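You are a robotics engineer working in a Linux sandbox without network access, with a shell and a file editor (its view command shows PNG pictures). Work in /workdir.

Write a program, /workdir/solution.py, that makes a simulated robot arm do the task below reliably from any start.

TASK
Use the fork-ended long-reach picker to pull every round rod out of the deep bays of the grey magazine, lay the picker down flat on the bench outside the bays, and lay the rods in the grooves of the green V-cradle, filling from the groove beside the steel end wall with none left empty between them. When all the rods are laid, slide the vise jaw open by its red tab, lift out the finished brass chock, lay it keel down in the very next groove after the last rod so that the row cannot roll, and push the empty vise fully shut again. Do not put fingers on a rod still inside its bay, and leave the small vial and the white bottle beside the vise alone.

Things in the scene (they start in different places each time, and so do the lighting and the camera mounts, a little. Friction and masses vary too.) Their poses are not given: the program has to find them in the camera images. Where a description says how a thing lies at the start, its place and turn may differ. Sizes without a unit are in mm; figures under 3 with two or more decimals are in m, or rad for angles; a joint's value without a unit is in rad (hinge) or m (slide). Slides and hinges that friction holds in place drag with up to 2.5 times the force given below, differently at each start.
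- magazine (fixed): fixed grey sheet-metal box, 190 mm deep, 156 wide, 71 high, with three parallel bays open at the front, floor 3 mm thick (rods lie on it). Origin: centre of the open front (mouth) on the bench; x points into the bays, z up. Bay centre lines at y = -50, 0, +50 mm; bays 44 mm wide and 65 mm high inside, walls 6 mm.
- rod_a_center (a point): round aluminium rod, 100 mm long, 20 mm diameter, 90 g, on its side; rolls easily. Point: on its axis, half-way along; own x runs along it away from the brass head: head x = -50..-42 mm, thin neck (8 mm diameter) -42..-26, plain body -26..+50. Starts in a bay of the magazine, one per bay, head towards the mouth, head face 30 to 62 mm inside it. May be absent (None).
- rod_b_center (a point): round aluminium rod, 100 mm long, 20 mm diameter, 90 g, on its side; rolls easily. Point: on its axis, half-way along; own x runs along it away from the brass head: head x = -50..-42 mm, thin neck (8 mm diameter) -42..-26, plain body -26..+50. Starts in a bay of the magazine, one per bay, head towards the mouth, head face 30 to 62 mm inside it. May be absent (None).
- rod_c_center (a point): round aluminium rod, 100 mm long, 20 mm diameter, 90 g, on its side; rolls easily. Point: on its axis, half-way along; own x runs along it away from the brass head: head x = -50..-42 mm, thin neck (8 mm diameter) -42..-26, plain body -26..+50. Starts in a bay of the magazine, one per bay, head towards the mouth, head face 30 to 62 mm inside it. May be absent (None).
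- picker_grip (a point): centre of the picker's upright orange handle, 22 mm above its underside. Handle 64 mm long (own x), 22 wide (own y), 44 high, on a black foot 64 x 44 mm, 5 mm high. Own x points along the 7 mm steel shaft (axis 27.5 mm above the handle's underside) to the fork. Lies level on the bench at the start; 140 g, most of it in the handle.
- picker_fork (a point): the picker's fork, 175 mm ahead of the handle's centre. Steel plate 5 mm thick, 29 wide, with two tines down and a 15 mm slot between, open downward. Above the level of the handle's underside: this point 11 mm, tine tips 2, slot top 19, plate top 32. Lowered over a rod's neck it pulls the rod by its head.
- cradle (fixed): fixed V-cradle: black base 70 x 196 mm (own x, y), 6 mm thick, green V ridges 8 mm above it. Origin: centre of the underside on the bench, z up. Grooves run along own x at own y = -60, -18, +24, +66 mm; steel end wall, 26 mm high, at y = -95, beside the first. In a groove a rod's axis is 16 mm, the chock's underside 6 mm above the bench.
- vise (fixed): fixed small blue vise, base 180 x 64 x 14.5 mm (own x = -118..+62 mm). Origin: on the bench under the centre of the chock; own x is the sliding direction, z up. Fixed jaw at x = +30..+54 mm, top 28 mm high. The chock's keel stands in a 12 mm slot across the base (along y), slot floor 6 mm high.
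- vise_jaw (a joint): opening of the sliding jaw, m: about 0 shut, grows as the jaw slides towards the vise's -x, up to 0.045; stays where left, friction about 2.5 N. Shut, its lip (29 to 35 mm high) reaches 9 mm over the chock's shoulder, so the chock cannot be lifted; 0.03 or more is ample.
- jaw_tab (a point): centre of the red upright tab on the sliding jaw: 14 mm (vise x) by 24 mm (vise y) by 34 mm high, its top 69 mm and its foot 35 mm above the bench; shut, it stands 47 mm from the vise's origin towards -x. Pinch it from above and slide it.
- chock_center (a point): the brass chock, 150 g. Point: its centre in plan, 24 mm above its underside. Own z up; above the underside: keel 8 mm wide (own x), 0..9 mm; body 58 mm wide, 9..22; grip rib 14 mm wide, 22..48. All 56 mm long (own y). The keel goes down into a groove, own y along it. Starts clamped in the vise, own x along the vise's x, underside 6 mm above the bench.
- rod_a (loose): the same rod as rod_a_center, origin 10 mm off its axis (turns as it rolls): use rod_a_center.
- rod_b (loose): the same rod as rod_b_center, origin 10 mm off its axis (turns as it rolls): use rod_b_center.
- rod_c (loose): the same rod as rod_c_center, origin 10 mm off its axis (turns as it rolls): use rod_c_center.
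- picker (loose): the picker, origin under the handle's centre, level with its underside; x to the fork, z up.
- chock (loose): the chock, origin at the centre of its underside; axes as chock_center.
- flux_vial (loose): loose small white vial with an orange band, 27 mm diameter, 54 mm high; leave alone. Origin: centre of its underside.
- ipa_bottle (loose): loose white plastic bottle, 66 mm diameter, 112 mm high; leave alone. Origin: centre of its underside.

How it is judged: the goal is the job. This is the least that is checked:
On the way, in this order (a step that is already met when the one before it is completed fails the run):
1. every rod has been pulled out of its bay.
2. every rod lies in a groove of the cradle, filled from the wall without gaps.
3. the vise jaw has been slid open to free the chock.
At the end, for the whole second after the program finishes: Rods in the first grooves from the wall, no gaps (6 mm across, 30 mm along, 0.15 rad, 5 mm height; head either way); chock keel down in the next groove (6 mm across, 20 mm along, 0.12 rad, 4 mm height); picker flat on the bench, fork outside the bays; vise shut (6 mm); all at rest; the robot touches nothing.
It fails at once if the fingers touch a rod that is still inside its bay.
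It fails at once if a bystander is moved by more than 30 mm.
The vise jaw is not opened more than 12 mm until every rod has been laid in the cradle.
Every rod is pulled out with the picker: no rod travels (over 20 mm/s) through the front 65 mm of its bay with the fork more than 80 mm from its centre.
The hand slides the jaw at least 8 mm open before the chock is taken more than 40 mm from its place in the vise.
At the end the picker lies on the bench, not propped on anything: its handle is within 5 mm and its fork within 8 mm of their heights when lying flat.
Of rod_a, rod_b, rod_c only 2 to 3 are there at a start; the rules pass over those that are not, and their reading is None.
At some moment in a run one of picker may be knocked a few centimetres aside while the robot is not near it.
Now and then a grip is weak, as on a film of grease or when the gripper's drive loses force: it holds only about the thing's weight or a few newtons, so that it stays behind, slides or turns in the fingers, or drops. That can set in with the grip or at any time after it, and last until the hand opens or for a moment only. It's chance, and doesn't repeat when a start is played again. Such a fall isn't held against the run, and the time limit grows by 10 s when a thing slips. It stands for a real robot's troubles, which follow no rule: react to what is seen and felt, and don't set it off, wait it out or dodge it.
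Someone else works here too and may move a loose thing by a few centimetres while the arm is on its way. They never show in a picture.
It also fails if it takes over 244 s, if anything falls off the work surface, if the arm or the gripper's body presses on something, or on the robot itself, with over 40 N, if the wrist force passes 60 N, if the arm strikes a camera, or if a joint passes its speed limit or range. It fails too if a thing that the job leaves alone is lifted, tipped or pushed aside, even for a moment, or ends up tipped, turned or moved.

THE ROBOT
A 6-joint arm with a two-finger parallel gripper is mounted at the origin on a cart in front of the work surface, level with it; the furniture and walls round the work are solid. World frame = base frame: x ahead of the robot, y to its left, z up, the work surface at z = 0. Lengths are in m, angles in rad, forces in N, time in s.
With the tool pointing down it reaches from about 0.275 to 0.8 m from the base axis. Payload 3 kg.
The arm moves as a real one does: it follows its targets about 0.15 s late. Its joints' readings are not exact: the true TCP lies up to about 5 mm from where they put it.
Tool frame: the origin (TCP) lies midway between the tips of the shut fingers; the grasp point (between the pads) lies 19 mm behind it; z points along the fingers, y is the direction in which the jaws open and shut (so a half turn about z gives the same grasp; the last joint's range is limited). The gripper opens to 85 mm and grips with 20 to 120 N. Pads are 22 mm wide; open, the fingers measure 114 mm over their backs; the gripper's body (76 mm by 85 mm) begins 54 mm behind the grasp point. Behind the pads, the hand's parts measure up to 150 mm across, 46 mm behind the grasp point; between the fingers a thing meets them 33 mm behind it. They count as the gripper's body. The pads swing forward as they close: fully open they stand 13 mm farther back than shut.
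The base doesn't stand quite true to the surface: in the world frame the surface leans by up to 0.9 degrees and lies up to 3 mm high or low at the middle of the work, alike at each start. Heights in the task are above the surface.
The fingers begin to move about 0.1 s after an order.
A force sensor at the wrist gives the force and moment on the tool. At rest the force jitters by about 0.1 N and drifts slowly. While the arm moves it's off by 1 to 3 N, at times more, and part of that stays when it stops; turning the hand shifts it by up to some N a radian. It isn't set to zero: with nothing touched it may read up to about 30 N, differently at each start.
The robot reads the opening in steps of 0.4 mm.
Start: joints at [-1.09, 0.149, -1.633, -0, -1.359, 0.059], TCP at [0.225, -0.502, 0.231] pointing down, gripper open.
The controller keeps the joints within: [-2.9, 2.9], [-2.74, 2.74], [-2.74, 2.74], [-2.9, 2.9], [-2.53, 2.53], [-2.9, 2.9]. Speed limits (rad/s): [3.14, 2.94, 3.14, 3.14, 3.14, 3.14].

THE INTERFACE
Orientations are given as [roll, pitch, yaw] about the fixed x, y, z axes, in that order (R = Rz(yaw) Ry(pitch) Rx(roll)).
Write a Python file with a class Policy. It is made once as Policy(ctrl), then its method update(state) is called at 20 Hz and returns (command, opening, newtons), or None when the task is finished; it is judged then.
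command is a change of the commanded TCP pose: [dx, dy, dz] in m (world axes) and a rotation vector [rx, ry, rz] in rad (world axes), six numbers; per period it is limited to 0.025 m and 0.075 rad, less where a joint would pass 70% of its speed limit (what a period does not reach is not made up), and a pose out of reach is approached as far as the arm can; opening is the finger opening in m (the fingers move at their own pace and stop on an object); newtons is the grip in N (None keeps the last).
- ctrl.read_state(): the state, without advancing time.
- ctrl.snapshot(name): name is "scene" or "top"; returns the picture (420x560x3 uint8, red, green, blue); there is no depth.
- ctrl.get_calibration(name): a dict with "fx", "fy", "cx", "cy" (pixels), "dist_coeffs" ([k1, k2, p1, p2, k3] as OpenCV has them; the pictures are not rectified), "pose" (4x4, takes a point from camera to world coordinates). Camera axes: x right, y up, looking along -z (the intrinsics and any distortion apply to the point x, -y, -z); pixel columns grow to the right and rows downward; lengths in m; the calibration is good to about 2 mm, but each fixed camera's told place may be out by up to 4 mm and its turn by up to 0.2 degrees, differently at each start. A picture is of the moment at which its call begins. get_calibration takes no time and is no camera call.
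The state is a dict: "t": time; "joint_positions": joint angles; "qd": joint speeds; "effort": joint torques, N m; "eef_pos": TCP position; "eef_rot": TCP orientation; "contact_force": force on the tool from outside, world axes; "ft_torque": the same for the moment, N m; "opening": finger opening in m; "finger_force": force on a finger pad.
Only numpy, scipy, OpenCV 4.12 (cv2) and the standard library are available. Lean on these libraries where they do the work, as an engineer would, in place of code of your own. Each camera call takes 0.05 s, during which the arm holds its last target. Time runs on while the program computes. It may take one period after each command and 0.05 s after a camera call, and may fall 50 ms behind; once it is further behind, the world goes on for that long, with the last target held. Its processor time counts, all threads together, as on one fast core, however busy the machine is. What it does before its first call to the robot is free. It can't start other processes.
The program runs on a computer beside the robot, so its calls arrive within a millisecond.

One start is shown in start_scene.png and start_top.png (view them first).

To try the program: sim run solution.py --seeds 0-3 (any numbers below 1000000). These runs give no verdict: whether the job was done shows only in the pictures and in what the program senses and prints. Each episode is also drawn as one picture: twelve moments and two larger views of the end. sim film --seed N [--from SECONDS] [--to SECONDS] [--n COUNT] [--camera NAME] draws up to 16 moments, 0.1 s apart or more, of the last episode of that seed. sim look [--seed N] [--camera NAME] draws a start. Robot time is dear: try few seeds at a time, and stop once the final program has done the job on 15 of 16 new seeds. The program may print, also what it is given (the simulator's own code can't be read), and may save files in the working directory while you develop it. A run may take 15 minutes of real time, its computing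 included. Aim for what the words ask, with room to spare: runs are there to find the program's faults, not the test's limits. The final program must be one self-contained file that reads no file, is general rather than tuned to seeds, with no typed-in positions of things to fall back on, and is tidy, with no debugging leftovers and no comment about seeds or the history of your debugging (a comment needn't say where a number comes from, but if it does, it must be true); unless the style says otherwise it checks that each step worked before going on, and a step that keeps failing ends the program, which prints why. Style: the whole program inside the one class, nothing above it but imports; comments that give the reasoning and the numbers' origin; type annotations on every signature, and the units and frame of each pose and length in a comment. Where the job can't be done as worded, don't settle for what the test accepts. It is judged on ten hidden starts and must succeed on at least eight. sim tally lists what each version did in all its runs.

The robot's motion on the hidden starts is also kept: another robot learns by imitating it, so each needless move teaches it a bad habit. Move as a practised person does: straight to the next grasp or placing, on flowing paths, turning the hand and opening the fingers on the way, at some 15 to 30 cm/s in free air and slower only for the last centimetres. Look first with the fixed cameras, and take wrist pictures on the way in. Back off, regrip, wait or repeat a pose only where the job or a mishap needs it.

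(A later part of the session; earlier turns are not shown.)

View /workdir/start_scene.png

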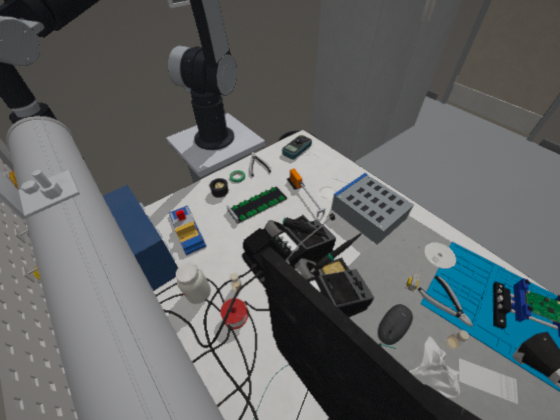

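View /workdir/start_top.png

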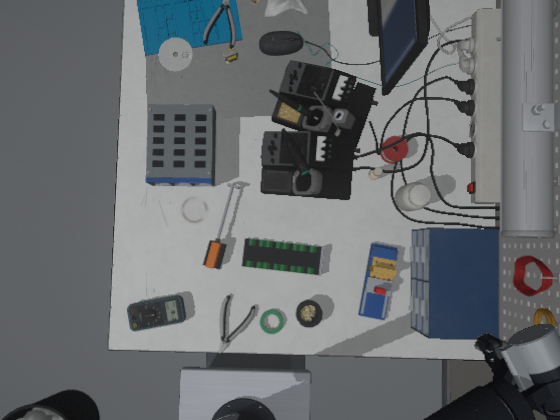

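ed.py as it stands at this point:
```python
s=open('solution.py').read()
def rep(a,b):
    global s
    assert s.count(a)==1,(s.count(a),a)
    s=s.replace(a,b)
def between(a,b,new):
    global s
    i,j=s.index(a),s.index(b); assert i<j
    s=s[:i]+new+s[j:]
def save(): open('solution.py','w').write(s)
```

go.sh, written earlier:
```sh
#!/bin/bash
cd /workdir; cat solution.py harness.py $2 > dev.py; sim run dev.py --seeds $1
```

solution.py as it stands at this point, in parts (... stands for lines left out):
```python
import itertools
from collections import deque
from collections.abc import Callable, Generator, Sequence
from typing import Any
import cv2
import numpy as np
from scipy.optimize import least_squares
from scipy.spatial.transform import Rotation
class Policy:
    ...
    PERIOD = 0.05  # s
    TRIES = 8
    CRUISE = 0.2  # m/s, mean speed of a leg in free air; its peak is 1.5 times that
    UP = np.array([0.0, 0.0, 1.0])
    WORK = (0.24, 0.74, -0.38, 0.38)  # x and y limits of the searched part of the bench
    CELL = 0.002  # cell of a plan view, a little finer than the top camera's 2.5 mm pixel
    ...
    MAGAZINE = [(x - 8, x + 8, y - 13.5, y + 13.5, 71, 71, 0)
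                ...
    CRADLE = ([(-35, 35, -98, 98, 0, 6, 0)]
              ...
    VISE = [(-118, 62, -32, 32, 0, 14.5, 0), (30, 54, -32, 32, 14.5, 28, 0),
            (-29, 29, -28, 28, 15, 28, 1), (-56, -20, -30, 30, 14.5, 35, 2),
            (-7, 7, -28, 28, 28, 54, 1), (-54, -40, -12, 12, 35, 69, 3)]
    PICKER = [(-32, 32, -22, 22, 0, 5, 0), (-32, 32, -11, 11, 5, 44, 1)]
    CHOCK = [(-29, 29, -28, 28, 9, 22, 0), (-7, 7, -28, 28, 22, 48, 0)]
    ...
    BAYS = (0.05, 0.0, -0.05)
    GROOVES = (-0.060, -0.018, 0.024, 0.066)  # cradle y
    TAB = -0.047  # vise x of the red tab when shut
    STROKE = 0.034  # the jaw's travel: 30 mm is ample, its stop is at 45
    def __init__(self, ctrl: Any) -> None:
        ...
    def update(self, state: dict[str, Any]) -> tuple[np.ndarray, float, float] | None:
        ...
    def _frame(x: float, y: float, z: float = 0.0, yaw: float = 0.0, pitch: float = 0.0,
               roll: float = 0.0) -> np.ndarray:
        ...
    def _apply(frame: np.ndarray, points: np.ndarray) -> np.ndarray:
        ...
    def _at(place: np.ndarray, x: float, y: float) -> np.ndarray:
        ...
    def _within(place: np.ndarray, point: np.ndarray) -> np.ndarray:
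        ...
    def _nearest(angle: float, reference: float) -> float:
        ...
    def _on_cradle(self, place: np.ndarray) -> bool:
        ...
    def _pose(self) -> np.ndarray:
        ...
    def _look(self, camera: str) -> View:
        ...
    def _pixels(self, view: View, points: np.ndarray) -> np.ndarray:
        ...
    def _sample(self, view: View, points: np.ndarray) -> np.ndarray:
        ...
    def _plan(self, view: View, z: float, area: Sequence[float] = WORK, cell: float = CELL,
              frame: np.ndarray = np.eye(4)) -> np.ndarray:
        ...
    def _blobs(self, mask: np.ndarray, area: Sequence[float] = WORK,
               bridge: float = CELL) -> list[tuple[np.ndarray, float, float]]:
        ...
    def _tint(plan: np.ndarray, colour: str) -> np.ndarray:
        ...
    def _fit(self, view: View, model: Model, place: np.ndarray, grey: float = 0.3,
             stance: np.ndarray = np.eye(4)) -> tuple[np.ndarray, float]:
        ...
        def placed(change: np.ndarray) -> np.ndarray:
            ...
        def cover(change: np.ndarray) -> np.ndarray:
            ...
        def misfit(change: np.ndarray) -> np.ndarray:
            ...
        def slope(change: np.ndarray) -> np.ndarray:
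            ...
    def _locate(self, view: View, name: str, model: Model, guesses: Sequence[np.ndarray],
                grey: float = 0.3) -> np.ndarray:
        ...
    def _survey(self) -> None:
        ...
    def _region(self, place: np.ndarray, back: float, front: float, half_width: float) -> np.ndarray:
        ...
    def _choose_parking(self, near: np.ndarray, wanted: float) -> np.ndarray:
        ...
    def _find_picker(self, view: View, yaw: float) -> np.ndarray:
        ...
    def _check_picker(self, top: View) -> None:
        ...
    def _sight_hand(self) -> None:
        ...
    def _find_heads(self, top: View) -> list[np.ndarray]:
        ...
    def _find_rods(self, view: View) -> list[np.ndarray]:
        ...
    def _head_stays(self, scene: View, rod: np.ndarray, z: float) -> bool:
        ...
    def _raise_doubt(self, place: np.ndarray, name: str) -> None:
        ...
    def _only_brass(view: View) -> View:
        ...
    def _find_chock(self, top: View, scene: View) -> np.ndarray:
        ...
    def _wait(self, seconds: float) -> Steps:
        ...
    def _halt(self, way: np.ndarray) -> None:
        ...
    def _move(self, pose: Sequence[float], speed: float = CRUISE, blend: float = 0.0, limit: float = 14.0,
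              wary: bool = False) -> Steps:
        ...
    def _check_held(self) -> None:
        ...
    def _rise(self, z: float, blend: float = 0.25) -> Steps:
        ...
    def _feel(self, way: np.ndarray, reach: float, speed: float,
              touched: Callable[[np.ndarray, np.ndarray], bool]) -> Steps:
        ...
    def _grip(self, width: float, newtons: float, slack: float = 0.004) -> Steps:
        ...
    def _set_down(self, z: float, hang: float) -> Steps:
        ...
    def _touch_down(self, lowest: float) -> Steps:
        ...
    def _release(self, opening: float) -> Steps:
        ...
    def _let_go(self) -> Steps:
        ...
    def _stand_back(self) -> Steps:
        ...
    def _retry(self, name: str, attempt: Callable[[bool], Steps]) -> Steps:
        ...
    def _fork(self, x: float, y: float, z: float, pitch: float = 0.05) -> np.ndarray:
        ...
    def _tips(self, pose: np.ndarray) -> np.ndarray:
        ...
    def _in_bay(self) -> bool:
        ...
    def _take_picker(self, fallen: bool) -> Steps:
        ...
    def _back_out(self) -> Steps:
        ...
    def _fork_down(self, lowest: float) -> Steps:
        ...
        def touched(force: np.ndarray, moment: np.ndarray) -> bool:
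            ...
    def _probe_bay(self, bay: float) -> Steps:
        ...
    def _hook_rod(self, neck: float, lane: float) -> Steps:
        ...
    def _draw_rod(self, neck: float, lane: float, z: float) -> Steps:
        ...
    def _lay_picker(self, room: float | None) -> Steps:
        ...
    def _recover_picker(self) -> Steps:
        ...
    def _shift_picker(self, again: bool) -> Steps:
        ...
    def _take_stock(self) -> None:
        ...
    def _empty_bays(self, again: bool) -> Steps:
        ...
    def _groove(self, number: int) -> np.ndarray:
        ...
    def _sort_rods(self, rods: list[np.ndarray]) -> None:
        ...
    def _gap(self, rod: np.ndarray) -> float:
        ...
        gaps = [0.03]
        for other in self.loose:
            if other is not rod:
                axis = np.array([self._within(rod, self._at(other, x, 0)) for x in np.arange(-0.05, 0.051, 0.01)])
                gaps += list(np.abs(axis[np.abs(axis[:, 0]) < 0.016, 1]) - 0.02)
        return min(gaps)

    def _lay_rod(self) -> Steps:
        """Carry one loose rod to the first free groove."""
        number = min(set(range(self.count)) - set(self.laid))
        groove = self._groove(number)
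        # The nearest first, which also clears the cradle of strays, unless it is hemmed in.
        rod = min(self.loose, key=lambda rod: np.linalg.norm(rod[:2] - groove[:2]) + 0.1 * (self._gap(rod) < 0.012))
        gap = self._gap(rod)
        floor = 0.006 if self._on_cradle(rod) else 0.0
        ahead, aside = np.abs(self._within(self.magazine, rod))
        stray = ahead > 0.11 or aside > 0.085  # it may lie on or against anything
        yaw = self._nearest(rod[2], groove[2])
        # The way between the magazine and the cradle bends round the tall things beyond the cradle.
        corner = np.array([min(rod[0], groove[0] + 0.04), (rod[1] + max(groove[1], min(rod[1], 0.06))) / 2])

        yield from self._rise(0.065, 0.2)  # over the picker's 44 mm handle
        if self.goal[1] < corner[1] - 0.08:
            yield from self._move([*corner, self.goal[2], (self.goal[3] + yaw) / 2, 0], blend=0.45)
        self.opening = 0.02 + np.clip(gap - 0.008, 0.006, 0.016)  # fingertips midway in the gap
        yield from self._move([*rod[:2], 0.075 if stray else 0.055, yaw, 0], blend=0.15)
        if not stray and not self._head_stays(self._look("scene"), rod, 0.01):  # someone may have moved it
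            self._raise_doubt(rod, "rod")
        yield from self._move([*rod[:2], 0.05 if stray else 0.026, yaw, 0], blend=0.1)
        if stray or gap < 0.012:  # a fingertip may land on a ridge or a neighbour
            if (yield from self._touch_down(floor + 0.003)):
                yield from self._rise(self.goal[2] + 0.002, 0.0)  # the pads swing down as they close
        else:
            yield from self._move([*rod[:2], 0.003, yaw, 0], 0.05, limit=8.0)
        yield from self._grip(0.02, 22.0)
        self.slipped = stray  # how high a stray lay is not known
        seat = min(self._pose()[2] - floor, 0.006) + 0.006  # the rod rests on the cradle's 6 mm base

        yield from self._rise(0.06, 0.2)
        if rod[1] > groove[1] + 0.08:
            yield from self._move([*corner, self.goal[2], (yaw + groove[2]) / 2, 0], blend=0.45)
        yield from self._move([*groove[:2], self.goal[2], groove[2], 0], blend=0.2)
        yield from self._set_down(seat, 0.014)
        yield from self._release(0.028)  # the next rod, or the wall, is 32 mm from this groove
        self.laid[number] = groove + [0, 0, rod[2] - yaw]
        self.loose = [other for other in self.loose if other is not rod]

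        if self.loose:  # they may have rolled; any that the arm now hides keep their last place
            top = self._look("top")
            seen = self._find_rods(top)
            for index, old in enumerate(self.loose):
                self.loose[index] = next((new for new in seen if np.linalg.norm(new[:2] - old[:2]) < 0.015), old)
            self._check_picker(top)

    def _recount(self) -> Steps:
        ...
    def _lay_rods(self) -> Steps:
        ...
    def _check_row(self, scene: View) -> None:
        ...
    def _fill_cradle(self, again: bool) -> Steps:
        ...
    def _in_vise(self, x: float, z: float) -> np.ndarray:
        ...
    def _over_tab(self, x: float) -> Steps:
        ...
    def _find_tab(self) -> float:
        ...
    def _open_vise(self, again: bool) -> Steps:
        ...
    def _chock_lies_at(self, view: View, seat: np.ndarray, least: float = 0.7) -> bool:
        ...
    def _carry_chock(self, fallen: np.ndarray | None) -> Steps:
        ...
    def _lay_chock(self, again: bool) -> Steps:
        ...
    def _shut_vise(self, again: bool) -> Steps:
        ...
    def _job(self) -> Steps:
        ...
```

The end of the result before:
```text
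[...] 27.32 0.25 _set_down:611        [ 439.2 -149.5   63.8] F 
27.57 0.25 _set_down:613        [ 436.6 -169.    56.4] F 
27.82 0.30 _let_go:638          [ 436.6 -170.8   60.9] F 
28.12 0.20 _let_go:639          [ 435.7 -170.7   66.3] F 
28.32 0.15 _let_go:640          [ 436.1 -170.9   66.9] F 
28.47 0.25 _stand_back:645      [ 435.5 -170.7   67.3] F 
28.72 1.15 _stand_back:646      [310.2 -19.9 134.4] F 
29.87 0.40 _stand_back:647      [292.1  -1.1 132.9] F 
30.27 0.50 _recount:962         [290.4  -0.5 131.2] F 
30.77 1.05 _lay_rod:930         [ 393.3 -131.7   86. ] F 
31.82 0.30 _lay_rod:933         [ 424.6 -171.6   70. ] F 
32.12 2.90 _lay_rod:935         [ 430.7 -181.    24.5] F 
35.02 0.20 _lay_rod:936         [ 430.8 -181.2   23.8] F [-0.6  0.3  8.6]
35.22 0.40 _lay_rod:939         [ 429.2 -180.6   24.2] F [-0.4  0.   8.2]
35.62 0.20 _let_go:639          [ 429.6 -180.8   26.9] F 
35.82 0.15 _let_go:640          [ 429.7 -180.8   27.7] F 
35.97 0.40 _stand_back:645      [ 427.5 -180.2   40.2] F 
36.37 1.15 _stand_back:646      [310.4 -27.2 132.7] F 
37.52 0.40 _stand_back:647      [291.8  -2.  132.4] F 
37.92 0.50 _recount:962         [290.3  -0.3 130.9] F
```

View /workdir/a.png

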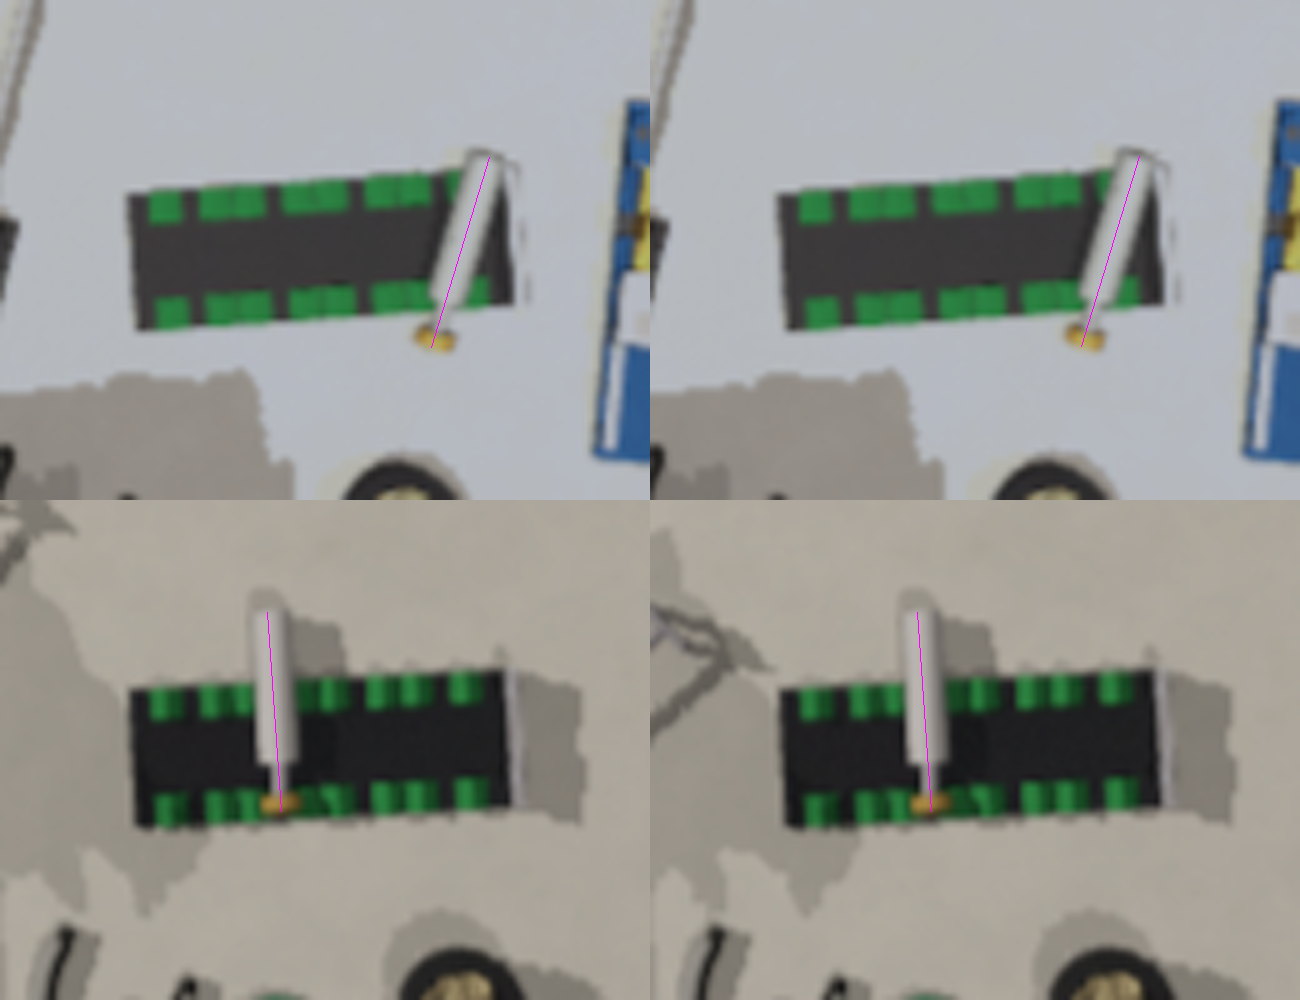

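```bash
cd /workdir && cat > edit.py <<'E'
from ed import *
between('''    def _lay_rod(self)''','''        yield from self._release(0.028)''','''    def _grip_point(self, rod: np.ndarray) -> float:
        """Own x at which to grip a rod: its middle, unless the cradle's ridges or wall are in the fingers' way there."""
        def hindrance(x: float) -> float:
            along, across = np.transpose([self._within(self.cradle, self._at(rod, x + a, b))
                                          for a in (-0.012, 0.012) for b in np.outer((-1, 1), (0.014, 0.021, 0.028)).flat])
            over = np.abs(along) < 0.036
            wall = over & (np.abs(across + 0.095) < 0.005)
            ridges = over & (np.abs(along) > 0.018) & (np.abs(across) < 0.09)
            return 3 * wall.sum() + ridges.sum() + abs(x)

        return min(0.002 * np.arange(-7, 11), key=hindrance)  # the pads stay on the plain body

    def _lay_rod(self) -> Steps:
        """Carry one loose rod to the first free groove."""
        number = min(set(range(self.count)) - set(self.laid))
        groove = self._groove(number)
        # The nearest first, which also clears the cradle of strays, unless it is hemmed in.
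        rod = min(self.loose, key=lambda rod: np.linalg.norm(rod[:2] - groove[:2]) + 0.1 * (self._gap(rod) < 0.012))
        floor, gap = (0.006, min(self._gap(rod), 0.016)) if self._on_cradle(rod) else (0.0, self._gap(rod))
        ahead, aside = np.abs(self._within(self.magazine, rod))
        stray = ahead > 0.11 or aside > 0.085  # it may lie on or against anything
        yaw = self._nearest(rod[2], groove[2])
        target = groove + [0, 0, rod[2] - yaw]  # head either way
        point = self._grip_point(rod) if floor else 0.0
        start, end = self._at(rod, point, 0), self._at(target, point, 0)
        # The way between the magazine and the cradle bends round the tall things beyond the cradle.
        corner = np.array([min(rod[0], groove[0] + 0.04), (rod[1] + max(groove[1], min(rod[1], 0.06))) / 2])

        yield from self._rise(0.065, 0.2)  # over the picker's 44 mm handle
        if self.goal[1] < corner[1] - 0.08:
            yield from self._move([*corner, self.goal[2], (self.goal[3] + yaw) / 2, 0], blend=0.45)
        self.opening = 0.02 + np.clip(gap - 0.008, 0.006, 0.016)  # fingertips midway in the gap
        yield from self._move([*start, 0.075 if stray else 0.055, yaw, 0], blend=0.15)
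        if not stray and not self._head_stays(self._look("scene"), rod, 0.01):  # someone may have moved it
            self._raise_doubt(rod, "rod")
        yield from self._move([*start, 0.05 if stray else 0.026, yaw, 0], blend=0.1)
        if stray or gap < 0.012:  # a fingertip may land on a ridge or a neighbour
            if (yield from self._touch_down(floor + 0.003)):
                yield from self._rise(self.goal[2] + 0.002, 0.0)  # the pads swing down as they close
        else:
            yield from self._move([*start, 0.003, yaw, 0], 0.05, limit=8.0)
        yield from self._grip(0.02, 22.0)
        self.slipped = stray  # how high a stray lay is not known
        seat = min(self._pose()[2] - floor, 0.006) + 0.006  # the rod rests on the cradle's 6 mm base

        yield from self._rise(0.06, 0.2)
        if rod[1] > groove[1] + 0.08:
            yield from self._move([*corner, self.goal[2], (yaw + groove[2]) / 2, 0], blend=0.45)
        yield from self._move([*end, self.goal[2], groove[2], 0], blend=0.2)
        yield from self._set_down(seat, 0.014)
''')
rep("self.laid[number] = groove + [0, 0, rod[2] - yaw]","self.laid[number] = target")
save()
E
python3 edit.py
sed -i "s/^        s._todo=.*/        s._todo=[('_lay_rod',r.uniform(1.4,1.9),1)]/" inject.py; ./go.sh 22-25 inject.py
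```

```text
seed 22: ran (71.17 s, 0.37 s of it while the program computed)
  peaks (forces smoothed over 0.04 s; joint_speed as a share of its limit): {'wrist_N': 23.08, 'joint_speed': 0.34}
  printed:
    /workdir/data/run/1799226524654754614
    inject [('_lay_rod', 1.5870521093193397, 1)]
    sight [-1.5 -2.8]; sight [0.3 1.2]; tips [83.1 50.   8.8]; -; -; tips [96.1  0.   1.5]; tips [ 83.8 -50.2   8.6]; -; [DROP 27.2] ('_lay_rod', 1.5870521093193397, 1) [455.4 -56.1  64.1  82.7  -2.6]
    [slip 27.4 w20 ff 0/24] 27.5 s, laying the rods: it slipped out of the fingers
    feel [455.1 -87.8  12.1] [ -9.1 205.5]; 35.8 s, laying the rods: the fingers shut to 26 mm, not 20
    feel [455.  -86.1  13.5] [ -9.5 207.2]; [slip 44.2 w20 ff 21/21] feel [ 440.5 -171.7   15. ] [-14.6 120.5]; chock [2.3 1. ] -0.017 q0.97; feel [ 405.9 -290.6   43.6] [-36.1  -1.5]; tab -45.5; Done: 2 rods and the chock are in the cradle, and the vise is shut.
    T 67.5
    chock [1.9 0.1] -0.004 q0.94; rod [ -1.9 -16.9] 0.03; rod [  0.5 -61.3] -0.01; 
seed 23: ran (54.29 s, 0.19 s of it while the program computed)
  peaks (forces smoothed over 0.04 s; joint_speed as a share of its limit): {'wrist_N': 21.85, 'joint_speed': 0.47}; upsets: ['picker was moved 27 mm at 2.2 s', 'picker knocked at 31.7 s']
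  printed:
    /workdir/data/run/1799226524372349711
    inject [('_lay_rod', 1.8991230709608085, 1)]
    sight [ 0.7 -1.9]; sight [0.7 1.2]; tips [83.4 49.9  8.4]; -; tips [83.5 -0.2  8.4]; -; -; tips [ 95.7 -50.1   2.1]; [DROP 28.0] ('_lay_rod', 1.8991230709608085, 1) [439.8 -77.5  64.1  77.2  -2.8]
    [slip 28.2 w20 ff 0/23] 28.6 s, laying the rods: it slipped out of the fingers
    chock [-1.9  2. ] 0.028 q0.91; feel [ 447.9 -316.    43.6] [-36.1  -1.4]; tab -45.3; Done: 2 rods and the chock are in the cradle, and the vise is shut.
    T 50.7
    chock [-2.2  0.3] 0.004 q0.85; rod [-13.2 -17.9] 0.02; rod [ -1.6 -60. ] -0.01; 
seed 24: ran (71.79 s, 0.19 s of it while the program computed)
  peaks (forces smoothed over 0.04 s; joint_speed as a share of its limit): {'wrist_N': 35.23, 'joint_speed': 0.45}; upsets: ['picker was moved 35 mm at 2.5 s', 'picker knocked at 38.8 s']
  printed:
    /workdir/data/run/1799226524193705932
    inject [('_lay_rod', 1.683968984953411, 1)]
    sight [-4.8  4.7]; sight [0.3 0.7]; tips [85.5 49.7  8.3]; -; tips [85.8 -0.2  8.5]; -; tips [ 85.8 -50.2   8.5]; -; [DROP 31.0] ('_lay_rod', 1.683968984953411, 1) [468.5 -27.1  62.9 -80.9   0.6]
    [slip 31.1 w20 ff 0/24] 31.5 s, laying the rods: it slipped out of the fingers
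    -; [slip 40.2 w20 ff 23/23] -; -; chock [-0.4  0.8] 0.019 q0.94; feel [ 428.5 -303.1   44.5] [-38.7  -1.2]; tab -46.7; Done: 3 rods and the chock are in the cradle, and the vise is shut.
    T 68.3
    chock [-1.6 -0.4] 0.009 q0.93; rod [-0.5 24.7] 0.02; rod [ -0.3 -18.8] -0.00; rod [  0.5 -59.7] 0.01; 
seed 25: ran (62.55 s, 0.35 s of it while the program computed)
  peaks (forces smoothed over 0.04 s; joint_speed as a share of its limit): {'wrist_N': 19.98, 'joint_speed': 0.33}
  printed:
    /workdir/data/run/1799226524587265148
    inject [('_lay_rod', 1.4922008078081956, 1)]
    sight [-3.6 -1.8]; sight [0.  0.5]; tips [85.1 49.9  8.7]; -; tips [85.  -0.2  8.6]; -; -; tips [ 95.7 -50.1   2.1]; [DROP 27.8] ('_lay_rod', 1.4922008078081956, 1) [432.3 -12.4  64.1  31.4  -2.5]
    [slip 27.9 w20 ff 0/24] 28.1 s, laying the rods: it slipped out of the fingers
    -; [slip 36.5 w20 ff 25/25] feel [ 415.3 -168.5   13.7] [ 25.4 105.8]; chock [-0.3  1.9] -0.004 q0.94; feel [ 342.  -267.9   45.3] [-37.9  -0.2]; tab -45.9; Done: 2 rods and the chock are in the cradle, and the vise is shut.
    T 58.9
    chock [-1.5  0.5] 0.003 q0.92; rod [  0.2 -60.9] -0.00; rod [  0.8 -17.2] 0.03; 
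seed 22 drawn, picture: /workdir/pics/film_86_22.png
seed 23 drawn, picture: /workdir/pics/film_86_23.png
seed 24 drawn, picture: /workdir/pics/film_86_24.png
seed 25 drawn, picture: /workdir/pics/film_86_25.png
4 run
```

```bash
cd /workdir && sed -n 1,130p solution.py; awk 'length>120{print FILENAME": "FNR": "length}' solution.py; python3 -m pyflakes solution.py 2>&1 | head
```

```bash
cd /workdir && sed -n 505,900p solution.py
```

```text
import itertools
from collections import deque
from collections.abc import Callable, Generator, Sequence
from typing import Any

import cv2
import numpy as np
from scipy.optimize import least_squares
from scipy.spatial.transform import Rotation


class Policy:
    """Pulls the rods out with the picker, lays them in the cradle and chocks the row.

    No camera sees into the bays, so the rods are found by touch: the fork pushes a rod
    against the back wall, which shows that it is there and where its neck is, hops over the
    head and draws it out. Everything else is found by fitting box models to the pictures.

    Frames and units, unless a comment says otherwise: lengths in m, angles in rad, forces in
    N, all in the BENCH frame, which is the world frame as the top camera sees it, tipped so
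    that the bench is z = 0. A "place" is [x, y, yaw] of a thing on the bench. A "pose" is
    [x, y, z, yaw, pitch] of the TCP: at pitch 0 the fingers point down, a positive pitch
    dips the tool's x axis, and the jaws close at right angles to the yaw.

    The job is a generator that yields once per period. A step that goes wrong raises
    RuntimeError; its stage then looks again and retries, and gives up after TRIES failures.
    """

    Steps = Generator[None, None, Any]
    View = dict[str, Any]  # calibration, white-balanced "image", 4x4 "to_camera" from the bench
    Model = Sequence[Sequence[float]]

    PERIOD = 0.05  # s
    TRIES = 8
    CRUISE = 0.2  # m/s, mean speed of a leg in free air; its peak is 1.5 times that
    UP = np.array([0.0, 0.0, 1.0])
    WORK = (0.24, 0.74, -0.38, 0.38)  # x and y limits of the searched part of the bench
    CELL = 0.002  # cell of a plan view, a little finer than the top camera's 2.5 mm pixel

    # Models: boxes (x0, x1, y0, y1, z0, z1, colour number) in mm in the thing's own frame,
    # later ones hiding earlier ones. The sizes are the task's; those of the roof's dark
    # patches, the ridges and the sliding jaw were measured in the top camera's pictures.
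    MAGAZINE = [(x - 8, x + 8, y - 13.5, y + 13.5, 71, 71, 0)
                for x in range(45, 158, 28) for y in (-50, 0, 50)]
    CRADLE = ([(-35, 35, -98, 98, 0, 6, 0)]
              + [(x - 8, x + 8, y + side - 8.25, y + side + 8.25, 6, 11, 1)
                 for x in (-27, 27) for y in (66, 24, -18, -60) for side in (12.75, -12.75)]
              + [(-35, 35, -98, -92, 0, 26, 2)])
    VISE = [(-118, 62, -32, 32, 0, 14.5, 0), (30, 54, -32, 32, 14.5, 28, 0),
            (-29, 29, -28, 28, 15, 28, 1), (-56, -20, -30, 30, 14.5, 35, 2),
            (-7, 7, -28, 28, 28, 54, 1), (-54, -40, -12, 12, 35, 69, 3)]
    PICKER = [(-32, 32, -22, 22, 0, 5, 0), (-32, 32, -11, 11, 5, 44, 1)]
    CHOCK = [(-29, 29, -28, 28, 9, 22, 0), (-7, 7, -28, 28, 22, 48, 0)]

    # Left to right (magazine y): the base joint then turns the same way from one bay to the
    # next as it does going in, so its friction does not drag the fork sideways at the mouth.
    BAYS = (0.05, 0.0, -0.05)
    GROOVES = (-0.060, -0.018, 0.024, 0.066)  # cradle y
    TAB = -0.047  # vise x of the red tab when shut
    STROKE = 0.034  # the jaw's travel: 30 mm is ample, its stop is at 45

    def __init__(self, ctrl: Any) -> None:
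        cv2.setNumThreads(1)
        self.ctrl = ctrl
        self.state = ctrl.read_state()
        # The base's lean is alike at each start. Bench -> world as the cameras have it (from
        # the parallax between the two), and bench -> world as the arm's readings have it (from
        # touching the bench; the turn is that of the held picker in the pictures).
        self.bench = self._frame(0, 0, 0.0025, 0, 0.005, -0.006)
        self.arm = self._frame(0, 0, 0.0083, -0.005, 0.0145)
        self.sightings = 0  # of the hand, averaged into self.arm
        self.shift = {"top": np.zeros(2), "scene": np.zeros(2)}  # each camera's xy less the top's

        self.goal = self._pose()  # where the legs under way will end
        self.legs: list[tuple[float, float, np.ndarray]] = []  # start (s), duration (s), pose change
        self.clock = 0.0  # s along the legs
        self.sent = (np.array(self.state["eef_pos"]), Rotation.from_euler("xyz", self.state["eef_rot"]))
        self.idle_force = np.array(self.state["contact_force"])  # reading with nothing touched, world
        self.opening, self.newtons = 0.085, 40.0
        self.held: float | None = None  # width of the thing in the fingers
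        self.squeeze = 0.0  # pad force when it was gripped
        self.source = np.zeros(2)  # xy where it was gripped
        self.stayed = False  # whether the last mishap was the thing staying behind there
        self.slipped = False  # whether it may have moved in the fingers since

        self.magazine = self.cradle = self.vise = self.picker = np.zeros(3)  # places
        self.clutter = np.zeros(0, bool)  # cells of WORK that are brass-coloured but no rod
        self.taken = np.zeros(0, bool)  # cells of WORK that are not bare bench
        self.tines = np.zeros(3)  # midpoint of the tine tips from the TCP, in the pose's axes
        self.aiming = False  # whether that is being relied on, so that a slip must stop the arm
        self.hooked = False  # whether the fork may be over a rod's neck
        self.parked = False  # whether the picker lies where the hand has just laid it
        self.hinders = False  # whether a knock has left it where it cannot stay
        self.stuck: list[np.ndarray] = []  # necks of rods left part way out, magazine xy
        self.probed: dict[float, bool] = {}  # bay -> whether it held a rod
        self.count = 0  # rods in this job
        self.loose: list[np.ndarray] = []  # places of the rods still to be laid
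        self.doubt = np.zeros(2)  # xy of the last thing that the scene camera missed
        self.laid: dict[int, np.ndarray] = {}  # groove number -> place of the rod in it
        self.job = self._job()

    def update(self, state: dict[str, Any]) -> tuple[np.ndarray, float, float] | None:
        """Advance the job by one period and command the pose that is due."""
        # A period lost to a picture is made up, so that looking does not break the motion.
        self.clock += min(state["t"] - self.state["t"], 2 * self.PERIOD)
        self.state = state
        # 3 N/s follows the sensor's drift but not a contact, which rises far faster.
        self.idle_force += np.clip(state["contact_force"] - self.idle_force, -0.15, 0.15)
        # A sound grip keeps its pad force within a few newtons; a slip shows as a jump in it.
        if self.held is not None and abs(state["finger_force"] - self.squeeze) > 2 + 0.1 * self.squeeze:
            self.slipped = True
        try:
            next(self.job)
        except StopIteration:
            return None
        except RuntimeError as reason:
            print(f"Stopped: {reason}")
            return None
        self.legs = [leg for leg in self.legs if self.clock < leg[0] + leg[1]]
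        pose = self.goal.copy()
        for start, duration, change in self.legs:
            u = (self.clock - start) / duration
            pose -= change * (1 - u * u * (3 - 2 * u))
        tool = self.arm @ self._frame(*pose, np.pi)
        step = tool[:3, 3] - self.sent[0]
        turn = (Rotation.from_matrix(tool[:3, :3]) * self.sent[1].inv()).as_rotvec()
        # Staying inside the controller's limits per period keeps self.sent true.
        share = 1 / max(1.0, np.linalg.norm(step) / 0.024, np.linalg.norm(turn) / 0.073)
        self.sent = (self.sent[0] + share * step, Rotation.from_rotvec(share * turn) * self.sent[1])
        return share * np.r_[step, turn], self.opening, self.newtons
solution.py: 322: 121
solution.py: 913: 121
solution.py: 916: 123
```

```text
    # ---------------------------------------------------------------- moving

    def _wait(self, seconds: float) -> Steps:
        end = self.clock + seconds
        while self.clock < end - 1e-3:
            yield

    def _halt(self, way: np.ndarray) -> None:
        """Stop on a contact met along the unit vector `way`, and ease off it.

        The command runs 0.15 s ahead of an arm that is 10 to 20 N/mm stiff, so it must be
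        called back to behind the measured pose at once.
        """
        if self.legs:
            self.goal, self.legs = self._pose(), []
        self.goal[:3] += way * (way @ (self._pose() - self.goal)[:3] - 0.002)

    def _move(self, pose: Sequence[float], speed: float = CRUISE, blend: float = 0.0, limit: float = 14.0,
              wary: bool = False) -> Steps:
        """Add a smooth leg to a pose; return `blend` seconds before its end.

        Legs that overlap add up, which rounds the corners; a negative blend keeps watch while
        the arm catches up. Raises if more than `limit` newtons oppose the leg or if the held
        thing leaves the fingers. A thing that has slipped hangs lower by an unknown amount,
        so a `wary` leg then stops going down and returns.
        """
        change = np.asarray(pose) - self.goal
        if np.abs(change).max() < 1e-6:
            return
        length = np.linalg.norm(change[:3])
        way = change[:3] / max(length, 1e-9)
        # Peaks of 1.2 m/s^2 and 1.35 rad/s, the latter inside the controller's 1.5.
        duration = max(length / speed, np.sqrt(6 * length / 1.2), np.abs(change[3:]).max() / 0.9, 0.2)
        self.legs.append((self.clock, duration, change))
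        self.goal = np.array(pose, float)
        end = self.clock + max(duration - blend, 0.4 * duration)
        while self.clock < end:
            yield
            if (self.idle_force - self.state["contact_force"]) @ way > limit:
                self._halt(way)
                raise RuntimeError("the way is blocked")
            self._check_held()
            if wary and self.slipped:
                self.goal[2] = self._pose()[2]
                for _, _, leg in self.legs:
                    leg[2] = 0
                return

    def _check_held(self) -> None:
        """Stop and raise if the fingers have closed past the thing they held, or if it slips while being aimed."""
        lost = self.held is not None and self.state["opening"] < self.held - 0.006
        if lost or self.slipped and self.aiming:
            self.goal, self.legs, self.aiming = self._pose(), [], False
            if not lost:
                raise RuntimeError("it has shifted in the fingers")
            self.held, self.slipped = None, False
            self.stayed = bool(np.linalg.norm(self.goal[:2] - self.source) < 0.015)
            raise RuntimeError("it slipped out of the fingers")

    def _rise(self, z: float, blend: float = 0.25) -> Steps:
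        """Straight up to the TCP height z."""
        yield from self._move([*self.goal[:2], max(z, self.goal[2]), *self.goal[3:]], blend=blend, limit=25.0)

    def _feel(self, way: np.ndarray, reach: float, speed: float,
              touched: Callable[[np.ndarray, np.ndarray], bool]) -> Steps:
        """Creep up to `reach` along the unit vector `way`; return the pose at a contact, or None.

        `touched` is given the rise of the force (N) and of the moment (N m, world axes) over
        the last 0.4 s, which is free of the sensor's offset and drift.
        """
        recent: deque[np.ndarray] = deque(maxlen=8)
        steps = round(max(reach, 0.0) / (speed * self.PERIOD))
        for step in range(steps + 4):  # four more periods for the arm to catch up
            recent.append(np.r_[self.state["contact_force"], self.state["ft_torque"]])
            if step < steps:
                self.goal[:3] += way * reach / steps
            yield
            self._check_held()
            rise = np.r_[self.state["contact_force"], self.state["ft_torque"]] - np.median(recent, axis=0)
            if step > 1 and touched(rise[:3], rise[3:]):
                self._halt(way)
                return self._pose()
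        return None

    def _grip(self, width: float, newtons: float, slack: float = 0.004) -> Steps:
        """Shut the fingers at the end of a leg and check that they hold something this wide."""
        yield from self._wait(0.1)  # with the fingers' own delay, the arm's lag is over
        self.opening, self.newtons = 0.0, newtons
        yield from self._wait(0.2)
        end, last = self.clock + 1.0, np.inf
        while self.clock < end and abs(last - self.state["opening"]) > 0.0002:
            last = self.state["opening"]
            yield
        if abs(self.state["opening"] - width) > slack:
            raise RuntimeError(f"the fingers shut to {1000 * self.state['opening']:.0f} mm, not {1000 * width:.0f}")
        self.held, self.squeeze, self.source = width, self.state["finger_force"], self.goal[:2].copy()

    def _set_down(self, z: float, hang: float) -> Steps:
        """Lower the held thing, which touches down at the TCP height z.

        If it has slipped it may touch up to `hang` sooner, and that stretch is done by feel.
        """
        if self.slipped:
            yield from self._move([*self.goal[:2], min(z + hang, self.goal[2]), *self.goal[3:]], 0.08, 0.0, 6.0)
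        for above, speed, blend in ((0.012, self.CRUISE, 0.12), (0.0005, 0.028, -0.1)):
            if not self.slipped:
                yield from self._move([*self.goal[:2], z + above, *self.goal[3:]], speed, blend, 6.0, wary=True)
        if self.slipped:
            yield from self._touch_down(z - 0.003)

    def _touch_down(self, lowest: float) -> Steps:
        """Creep down until something bears, at most to the TCP height `lowest`; return whether it did."""
        yield from self._wait(max((start + duration - self.clock for start, duration, _ in self.legs), default=0.0))
        # The arm's lag presses on for a while: a hard stop takes 3 N for each mm/s, of 60 allowed.
        contact = yield from self._feel(-self.UP, self.goal[2] - lowest, 0.01, lambda force, _: force[2] > 3)
        return contact is not None

    def _release(self, opening: float) -> Steps:
        """Open the fingers; by the time a lift begun on return takes effect they are clear."""
        self.opening, self.held, self.slipped = opening, None, False
        yield from self._wait(0.2)

    def _let_go(self) -> Steps:
        """After a mishap: put down whatever is held, where it is, and free the fingers.

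        Returns whether the mishap left the thing lying below the hand, to be gripped again.
        """
        stayed, self.stayed, self.aiming = self.stayed, False, False
        if self.held is not None:
            yield from self._wait(0.2)
            if self.state["contact_force"][2] - self.idle_force[2] < 5:
                yield from self._touch_down(0.003)
        elif self.state["opening"] < 0.008:  # shut on nothing: the tips may rest on what they lost
            yield from self._rise(self.goal[2] + 0.008, -0.1)
        yield from self._release(max(self.state["opening"] + 0.008, 0.028))
        yield from self._wait(0.15)
        return stayed

    def _stand_back(self) -> Steps:
        """Draw the arm back to the near edge of its reach, out of both cameras' way."""
        yield from self._rise(0.11)
        yield from self._move([0.29, 0.0, 0.13, 0.0, 0.0])
        yield from self._wait(0.4)

    def _retry(self, name: str, attempt: Callable[[bool], Steps]) -> Steps:
        """Run a stage until it works; it is told whether it follows a mishap."""
        for failures in range(self.TRIES):
            try:
                return (yield from attempt(failures > 0))
            except RuntimeError as reason:
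                print(f"{self.state['t']:.1f} s, {name}: {reason}")
        self.goal, self.legs = self._pose(), []
        yield from self._let_go()
        raise RuntimeError(f"{name} failed {self.TRIES} times")

    # ---------------------------------------------------------------- the picker

    def _fork(self, x: float, y: float, z: float, pitch: float = 0.05) -> np.ndarray:
        """The pose that puts the tine tips at (x, y, z) of the magazine's frame.

        The usual pitch lifts the handle's foot clear of the bench and still keeps the shaft
        under the roof when the fork hops.
        """
        tips = self._frame(*self._at(self.magazine, x, y), z, self.magazine[2], pitch)
        return np.r_[self._apply(tips, -self.tines), self.magazine[2], pitch]

    def _tips(self, pose: np.ndarray) -> np.ndarray:
        """The tine tips in the magazine's frame, with the hand at a pose."""
        tips = self._apply(self._frame(*pose), self.tines)
        return np.r_[self._within(self.magazine, tips), tips[2]]

    def _in_bay(self) -> bool:
        """Whether the held picker's fork is in a bay or at its very mouth."""
        depth, side, _ = self._tips(self.goal)
        return depth > -0.005 and abs(side) < 0.075

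    def _take_picker(self, fallen: bool) -> Steps:
        """Grip the handle, looking once more from just above it in case it has been moved."""
        self.opening, self.parked = 0.056, False
        yield from self._move([*self.picker[:2], 0.085, self.picker[2], 0], blend=0.25)
        try:
            seen = self._find_picker(self._look("scene"), self.picker[2])
        except RuntimeError:
            self._raise_doubt(self.picker, "picker")
            seen = self.picker
        # The scene camera is good to about 3 mm and 0.05 rad; the top one is better.
        if np.linalg.norm(seen[:2] - self.picker[:2]) > 0.006 or abs(seen[2] - self.picker[2]) > 0.15:
            self.picker = seen
            yield from self._move([*seen[:2], 0.065, seen[2], 0], blend=0.1)
        # To 5 mm above the foot; by feel if it has fallen, since it may then lie on something.
        yield from self._move([*self.picker[:2], 0.040 if fallen else 0.010, self.picker[2], 0], 0.09)
        propped = fallen and (yield from self._touch_down(0.010))
        yield from self._grip(0.022, 60.0)
        self._sight_hand()
        # The jaws centre and turn the handle but do not shift it along its length.
        hand = self._pose()
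        ahead = self._within(hand[[0, 1, 3]], self.picker)[0]
        self.tines = self._frame(0, 0, 0, 0, -hand[4])[:3, :3] @ [0.175 + ahead, 0, 0.002 - hand[2]]
        if propped:
            self.tines[2] = -0.008  # as in a usual grip
            self.source = np.zeros(2)  # not to be put back here
            raise RuntimeError("the picker did not lie flat")
        self.aiming = True

    def _back_out(self) -> Steps:
        """Take the picker off the bench and draw it back until the fork can swing in front of the mouth."""
        back = self._at(self.goal[[0, 1, 3]], min(-0.03 - self._tips(self.goal)[0], 0.0), 0)
        if self._in_bay():  # 4 mm is all the room under the roof if the fork is in mid-hop
            yield from self._rise(self.goal[2] + 0.004, 0.0)
            yield from self._move([*back, *self.goal[2:]], 0.12)
        else:
            yield from self._move([*back, self.goal[2] + 0.023, *self.goal[3:]], 0.12, 0.13)

    def _fork_down(self, lowest: float) -> Steps:
        """Lower the tine tips to the height `lowest`; return their height at a contact or a slip, or None."""
        across = self._frame(0, 0, 0, self.magazine[2])[:3, 1]

        def touched(force: np.ndarray, moment: np.ndarray) -> bool:
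            # 0.25 N m is 1.4 N at the fork, and twice the moment's swing as the arm slows.
            return moment @ across < -0.25 or np.linalg.norm(force) > 7 or self.slipped

        contact = yield from self._feel(-self.UP, self._tips(self.goal)[2] - lowest, 0.03, touched)
        return None if contact is None else self._tips(contact)[2]

    def _probe_bay(self, bay: float) -> Steps:
        """Push the bay's rod to the back wall; return the fork's depth there, None if empty.

        The head face is then 84 mm in (190 less the wall and the rod), deeper than any rod
        starts. The tips run 5 mm above the floor, so the tines meet the head's face.
        """
        inward, across = self._frame(0, 0, 0, self.magazine[2])[:3, :2].T
        # The first bay is reached from the right, so the base joint has to reverse at its mouth.
        # It sticks for a moment, which carries the fork 1 to 5 mm to the left.
        entry = bay - 0.0025 * (bay == self.BAYS[0])
        yield from self._move(self._fork(-0.025, entry, max(self._tips(self.goal)[2], 0.008)), blend=0.2)
        yield from self._move(self._fork(-0.012, entry, 0.008))
        if self.sightings < 2:
            yield from self._wait(0.1)
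            self._sight_hand()
        yield from self._move(self._fork(0.006, entry, 0.008), 0.04, 0.18, 6.0)  # gently past the mouth
        yield from self._move(self._fork(0.074, bay, 0.008), 0.09, 0.08, 6.0)
        # The sensor sits 0.16 m above the fork, so its moment feels 1.2 N far above its noise.
        contact = yield from self._feel(inward, 0.021, 0.02, lambda _, moment: moment @ across > 0.2)
        if contact is not None:
            return self._tips(contact)[0]
        # A fork that is not where it is thought to be would feel nothing either: prove it on the floor.
        floor = yield from self._fork_down(-0.001)
        if floor is None or floor > 0.006:
            raise RuntimeError("the fork has not found the bay's floor")
        yield from self._move(self._fork(0.088, bay, 0.012), blend=0.12)
        yield from self._move(self._fork(-0.025, bay, 0.012), 0.15, 0.08)
        return None

    def _hook_rod(self, neck: float, lane: float) -> Steps:
        """Drop the fork, which is above a neck at (neck, lane) of the magazine's frame, and draw the rod out."""
        # From here on a slip only lets the fork sink where it is to go anyway.
        self.aiming, self.hooked = False, True
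        # A rod that lies off centre takes a tine on its neck; the head still stands 6 mm higher.
        stop = yield from self._fork_down(0.006)
        z = 0.006 if stop is None else stop + 0.001
        if z > 0.020 and not self.slipped:
            self.hooked = False
            raise RuntimeError("the fork came down on the rod, not in its neck")
        yield from self._draw_rod(neck, lane, z)

    def _draw_rod(self, neck: float, lane: float, z: float) -> Steps:
        """Draw out a rod hooked at (neck, lane) of the magazine's frame, tine tips at height z, and unhook it."""
        # The head drops 3 mm as the rod's centre crosses the floor's edge, so the fork follows.
        # The handle rises on the way, to pass 40 mm high over things behind it.
        for x, drop, pitch, blend in ((-0.015, 0.0, 0.12, 0.4), (-0.05, 0.003, 0.19, 0.18)):
            if x < neck:
                yield from self._move(self._fork(x, lane, z - drop, pitch), 0.11, blend)
        yield from self._move(self._fork(-0.112, lane, z - 0.003, 0.21), 0.09)  # tail 22 mm clear
        yield from self._wait(0.15)  # the rod comes to rest in the slot, or it would roll on
        yield from self._move(self._fork(-0.109, lane, z + 0.026, 0.14), blend=0.05)
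        self.aiming, self.hooked = True, False

    def _lay_picker(self, room: float | None) -> Steps:
        """Lay the picker down at the nearest place with this much room round it, or with None just where it is."""
        self.aiming = False
        hand = self.goal[[0, 1, 3]]
        place = np.r_[self._at(hand, self.tines[0] - 0.175, 0), hand[2]]
        if room is not None:
            place, self.hooked = self._choose_parking(place, room), False
        over = np.r_[self._at(place, 0.175 - self.tines[0], 0), place[2]]
        if np.linalg.norm(over[:2] - hand[:2]) + 0.175 * abs(over[2] - hand[2]) > 0.02:  # over the rods
            yield from self._rise(self.goal[2] + 0.04 - self._tips(self.goal)[2], 0.2)
        yield from self._move([*over[:2], self.goal[2], over[2], 0], blend=0.2)
        yield from self._set_down(0.002 - self.tines[2], 0.035)
        yield from self._release(0.045)
        self.picker, self.parked = place, True

    def _recover_picker(self) -> Steps:
        """After a mishap: get the picker out of the hand, to be gripped afresh; return whether it fell."""
        if self.held is not None:
            self.slipped, self.aiming = True, False
            # The bench is known to be clear where it was taken up, and in front of the bay it is in.
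            clear = self._in_bay() or np.linalg.norm(self.goal[:2] - self.source) < 0.01
            try:
                if self._in_bay():
                    yield from self._back_out()
                yield from self._lay_picker(None if clear else 0.012)
            except RuntimeError as reason:
                print(f"{self.state['t']:.1f} s, putting the picker down: {reason}")
        if self.parked or (yield from self._let_go()):
            yield from self._rise(0.085, 0.1)
            return False
        yield from self._stand_back()
        # In the hand it is turned no more than -0.6 to +1.5 rad from the bays' way.
        self.picker = self._find_picker(self._look("top"), self.magazine[2] + 0.45)
        return True

    def _shift_picker(self, again: bool) -> Steps:
        """Move the picker from where a knock has left it to a free place."""
        fallen = again and (yield from self._recover_picker())
        yield from self._rise(0.085)
        yield from self._take_picker(fallen)
        yield from self._back_out()
        yield from self._lay_picker(0.05)
        yield from self._rise(0.065, 0.0)
        self.hinders = False

    def _take_stock(self) -> None:
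        """Find the rods that are out of their bays, wholly or in part.

        A bay is forgotten, and so probed again, if its rod is not to be seen.
        """
        top = self._look("top")
        heads = [self._within(self.magazine, head) for head in self._find_heads(top)]
        self.stuck = [head + [0.012, 0] for head in heads if -0.098 < head[0] < 0.01 and abs(head[1]) < 0.07]
        self.loose = [rod for rod in self._find_rods(top)
                      if all(np.linalg.norm(self._at(rod, -0.034, 0) - self._at(self.magazine, *neck)) > 0.025
                             for neck in self.stuck)]
        lanes = [self._within(self.magazine, rod)[1] for rod in self.loose] + [lane for _, lane in self.stuck]
        self.count = min(len(lanes), len(self.BAYS))
        full = [bay for bay, had_rod in self.probed.items() if had_rod]
        full.sort(key=lambda bay: min((abs(bay - lane) for lane in lanes), default=0.0))
        empty = [bay for bay, had_rod in self.probed.items() if not had_rod]
        for bay in full[self.count:] + (empty if len(empty) > 1 and self.count < 2 else []):  # there are 2 or 3
            del self.probed[bay]

    def _empty_bays(self, again: bool) -> Steps:
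        """Draw out every rod and lay the picker down."""
        fallen = again and (yield from self._recover_picker())
        yield from self._take_picker(fallen)
        neck, lane, _ = self._tips(self.goal)
        untrue = fallen and (self.hooked or self._in_bay())
        if self.hooked and abs(lane) < 0.07:  # it was let go over a neck: tip it up about the fork and carry on
            self.aiming, hand = False, self.goal[[0, 1, 3]]
            yield from self._move([*self._at(hand, 0.005, 0), self.goal[2] + 0.038, hand[2], 0.2], blend=-0.1)
            yield from self._draw_rod(neck, lane, 0.006)
        else:
            self.hooked = False
            yield from self._back_out()
        if untrue:
            raise RuntimeError("the fork may have lain on a rod, so the picker must be gripped again")
        while self.stuck:
            neck, lane = self.stuck[-1]
            yield from self._rise(self.goal[2] + 0.032 - self._tips(self.goal)[2], 0.05)
            yield from self._move(self._fork(min(neck, -0.025), lane, 0.032, 0.19), blend=0.1)
            yield from self._move(self._fork(neck, lane, 0.029, 0.19), blend=-0.1)
            yield from self._hook_rod(*self.stuck.pop())
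        for bay in self.BAYS:
            if bay in self.probed:
                continue
            depth = yield from self._probe_bay(bay)
            if depth is not None:
                # Up to 6 mm over the head, and on to the neck, whose middle is 16 mm behind
                # the head's face; the middle of the plate stood 2.5 mm before that.
                yield from self._move(self._fork(depth - 0.003, bay, 0.029), blend=0.05)
                yield from self._move(self._fork(depth + 0.018, bay, 0.029), blend=0.05)
            self.probed[bay] = depth is not None
            if depth is not None:
                yield from self._hook_rod(depth + 0.018, bay)
        yield from self._lay_picker(0.05)  # enough room to outlast most knocks
        self._take_stock()
        if self.stuck or len(self.probed) < len(self.BAYS):
            raise RuntimeError("not every rod has come out")

    # ---------------------------------------------------------------- the rods

    def _groove(self, number: int) -> np.ndarray:
        """Place of the middle of a groove, counted from the wall."""
        return np.r_[self._at(self.cradle, 0, self.GROOVES[number]), self.cradle[2]]

    def _sort_rods(self, rods: list[np.ndarray]) -> None:
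        """Tell the rods that lie well in one of the grooves to be filled from the others."""
        self.loose, self.laid = [], {}
        for rod in rods:
            for number in range(self.count):
                along, across = np.abs(self._within(self._groove(number), rod))
                askew = abs(self._nearest(rod[2], self.cradle[2]) - self.cradle[2])
                if along < 0.02 and across < 0.005 and askew < 0.1:
                    self.laid[number] = rod
                    break
            else:
```

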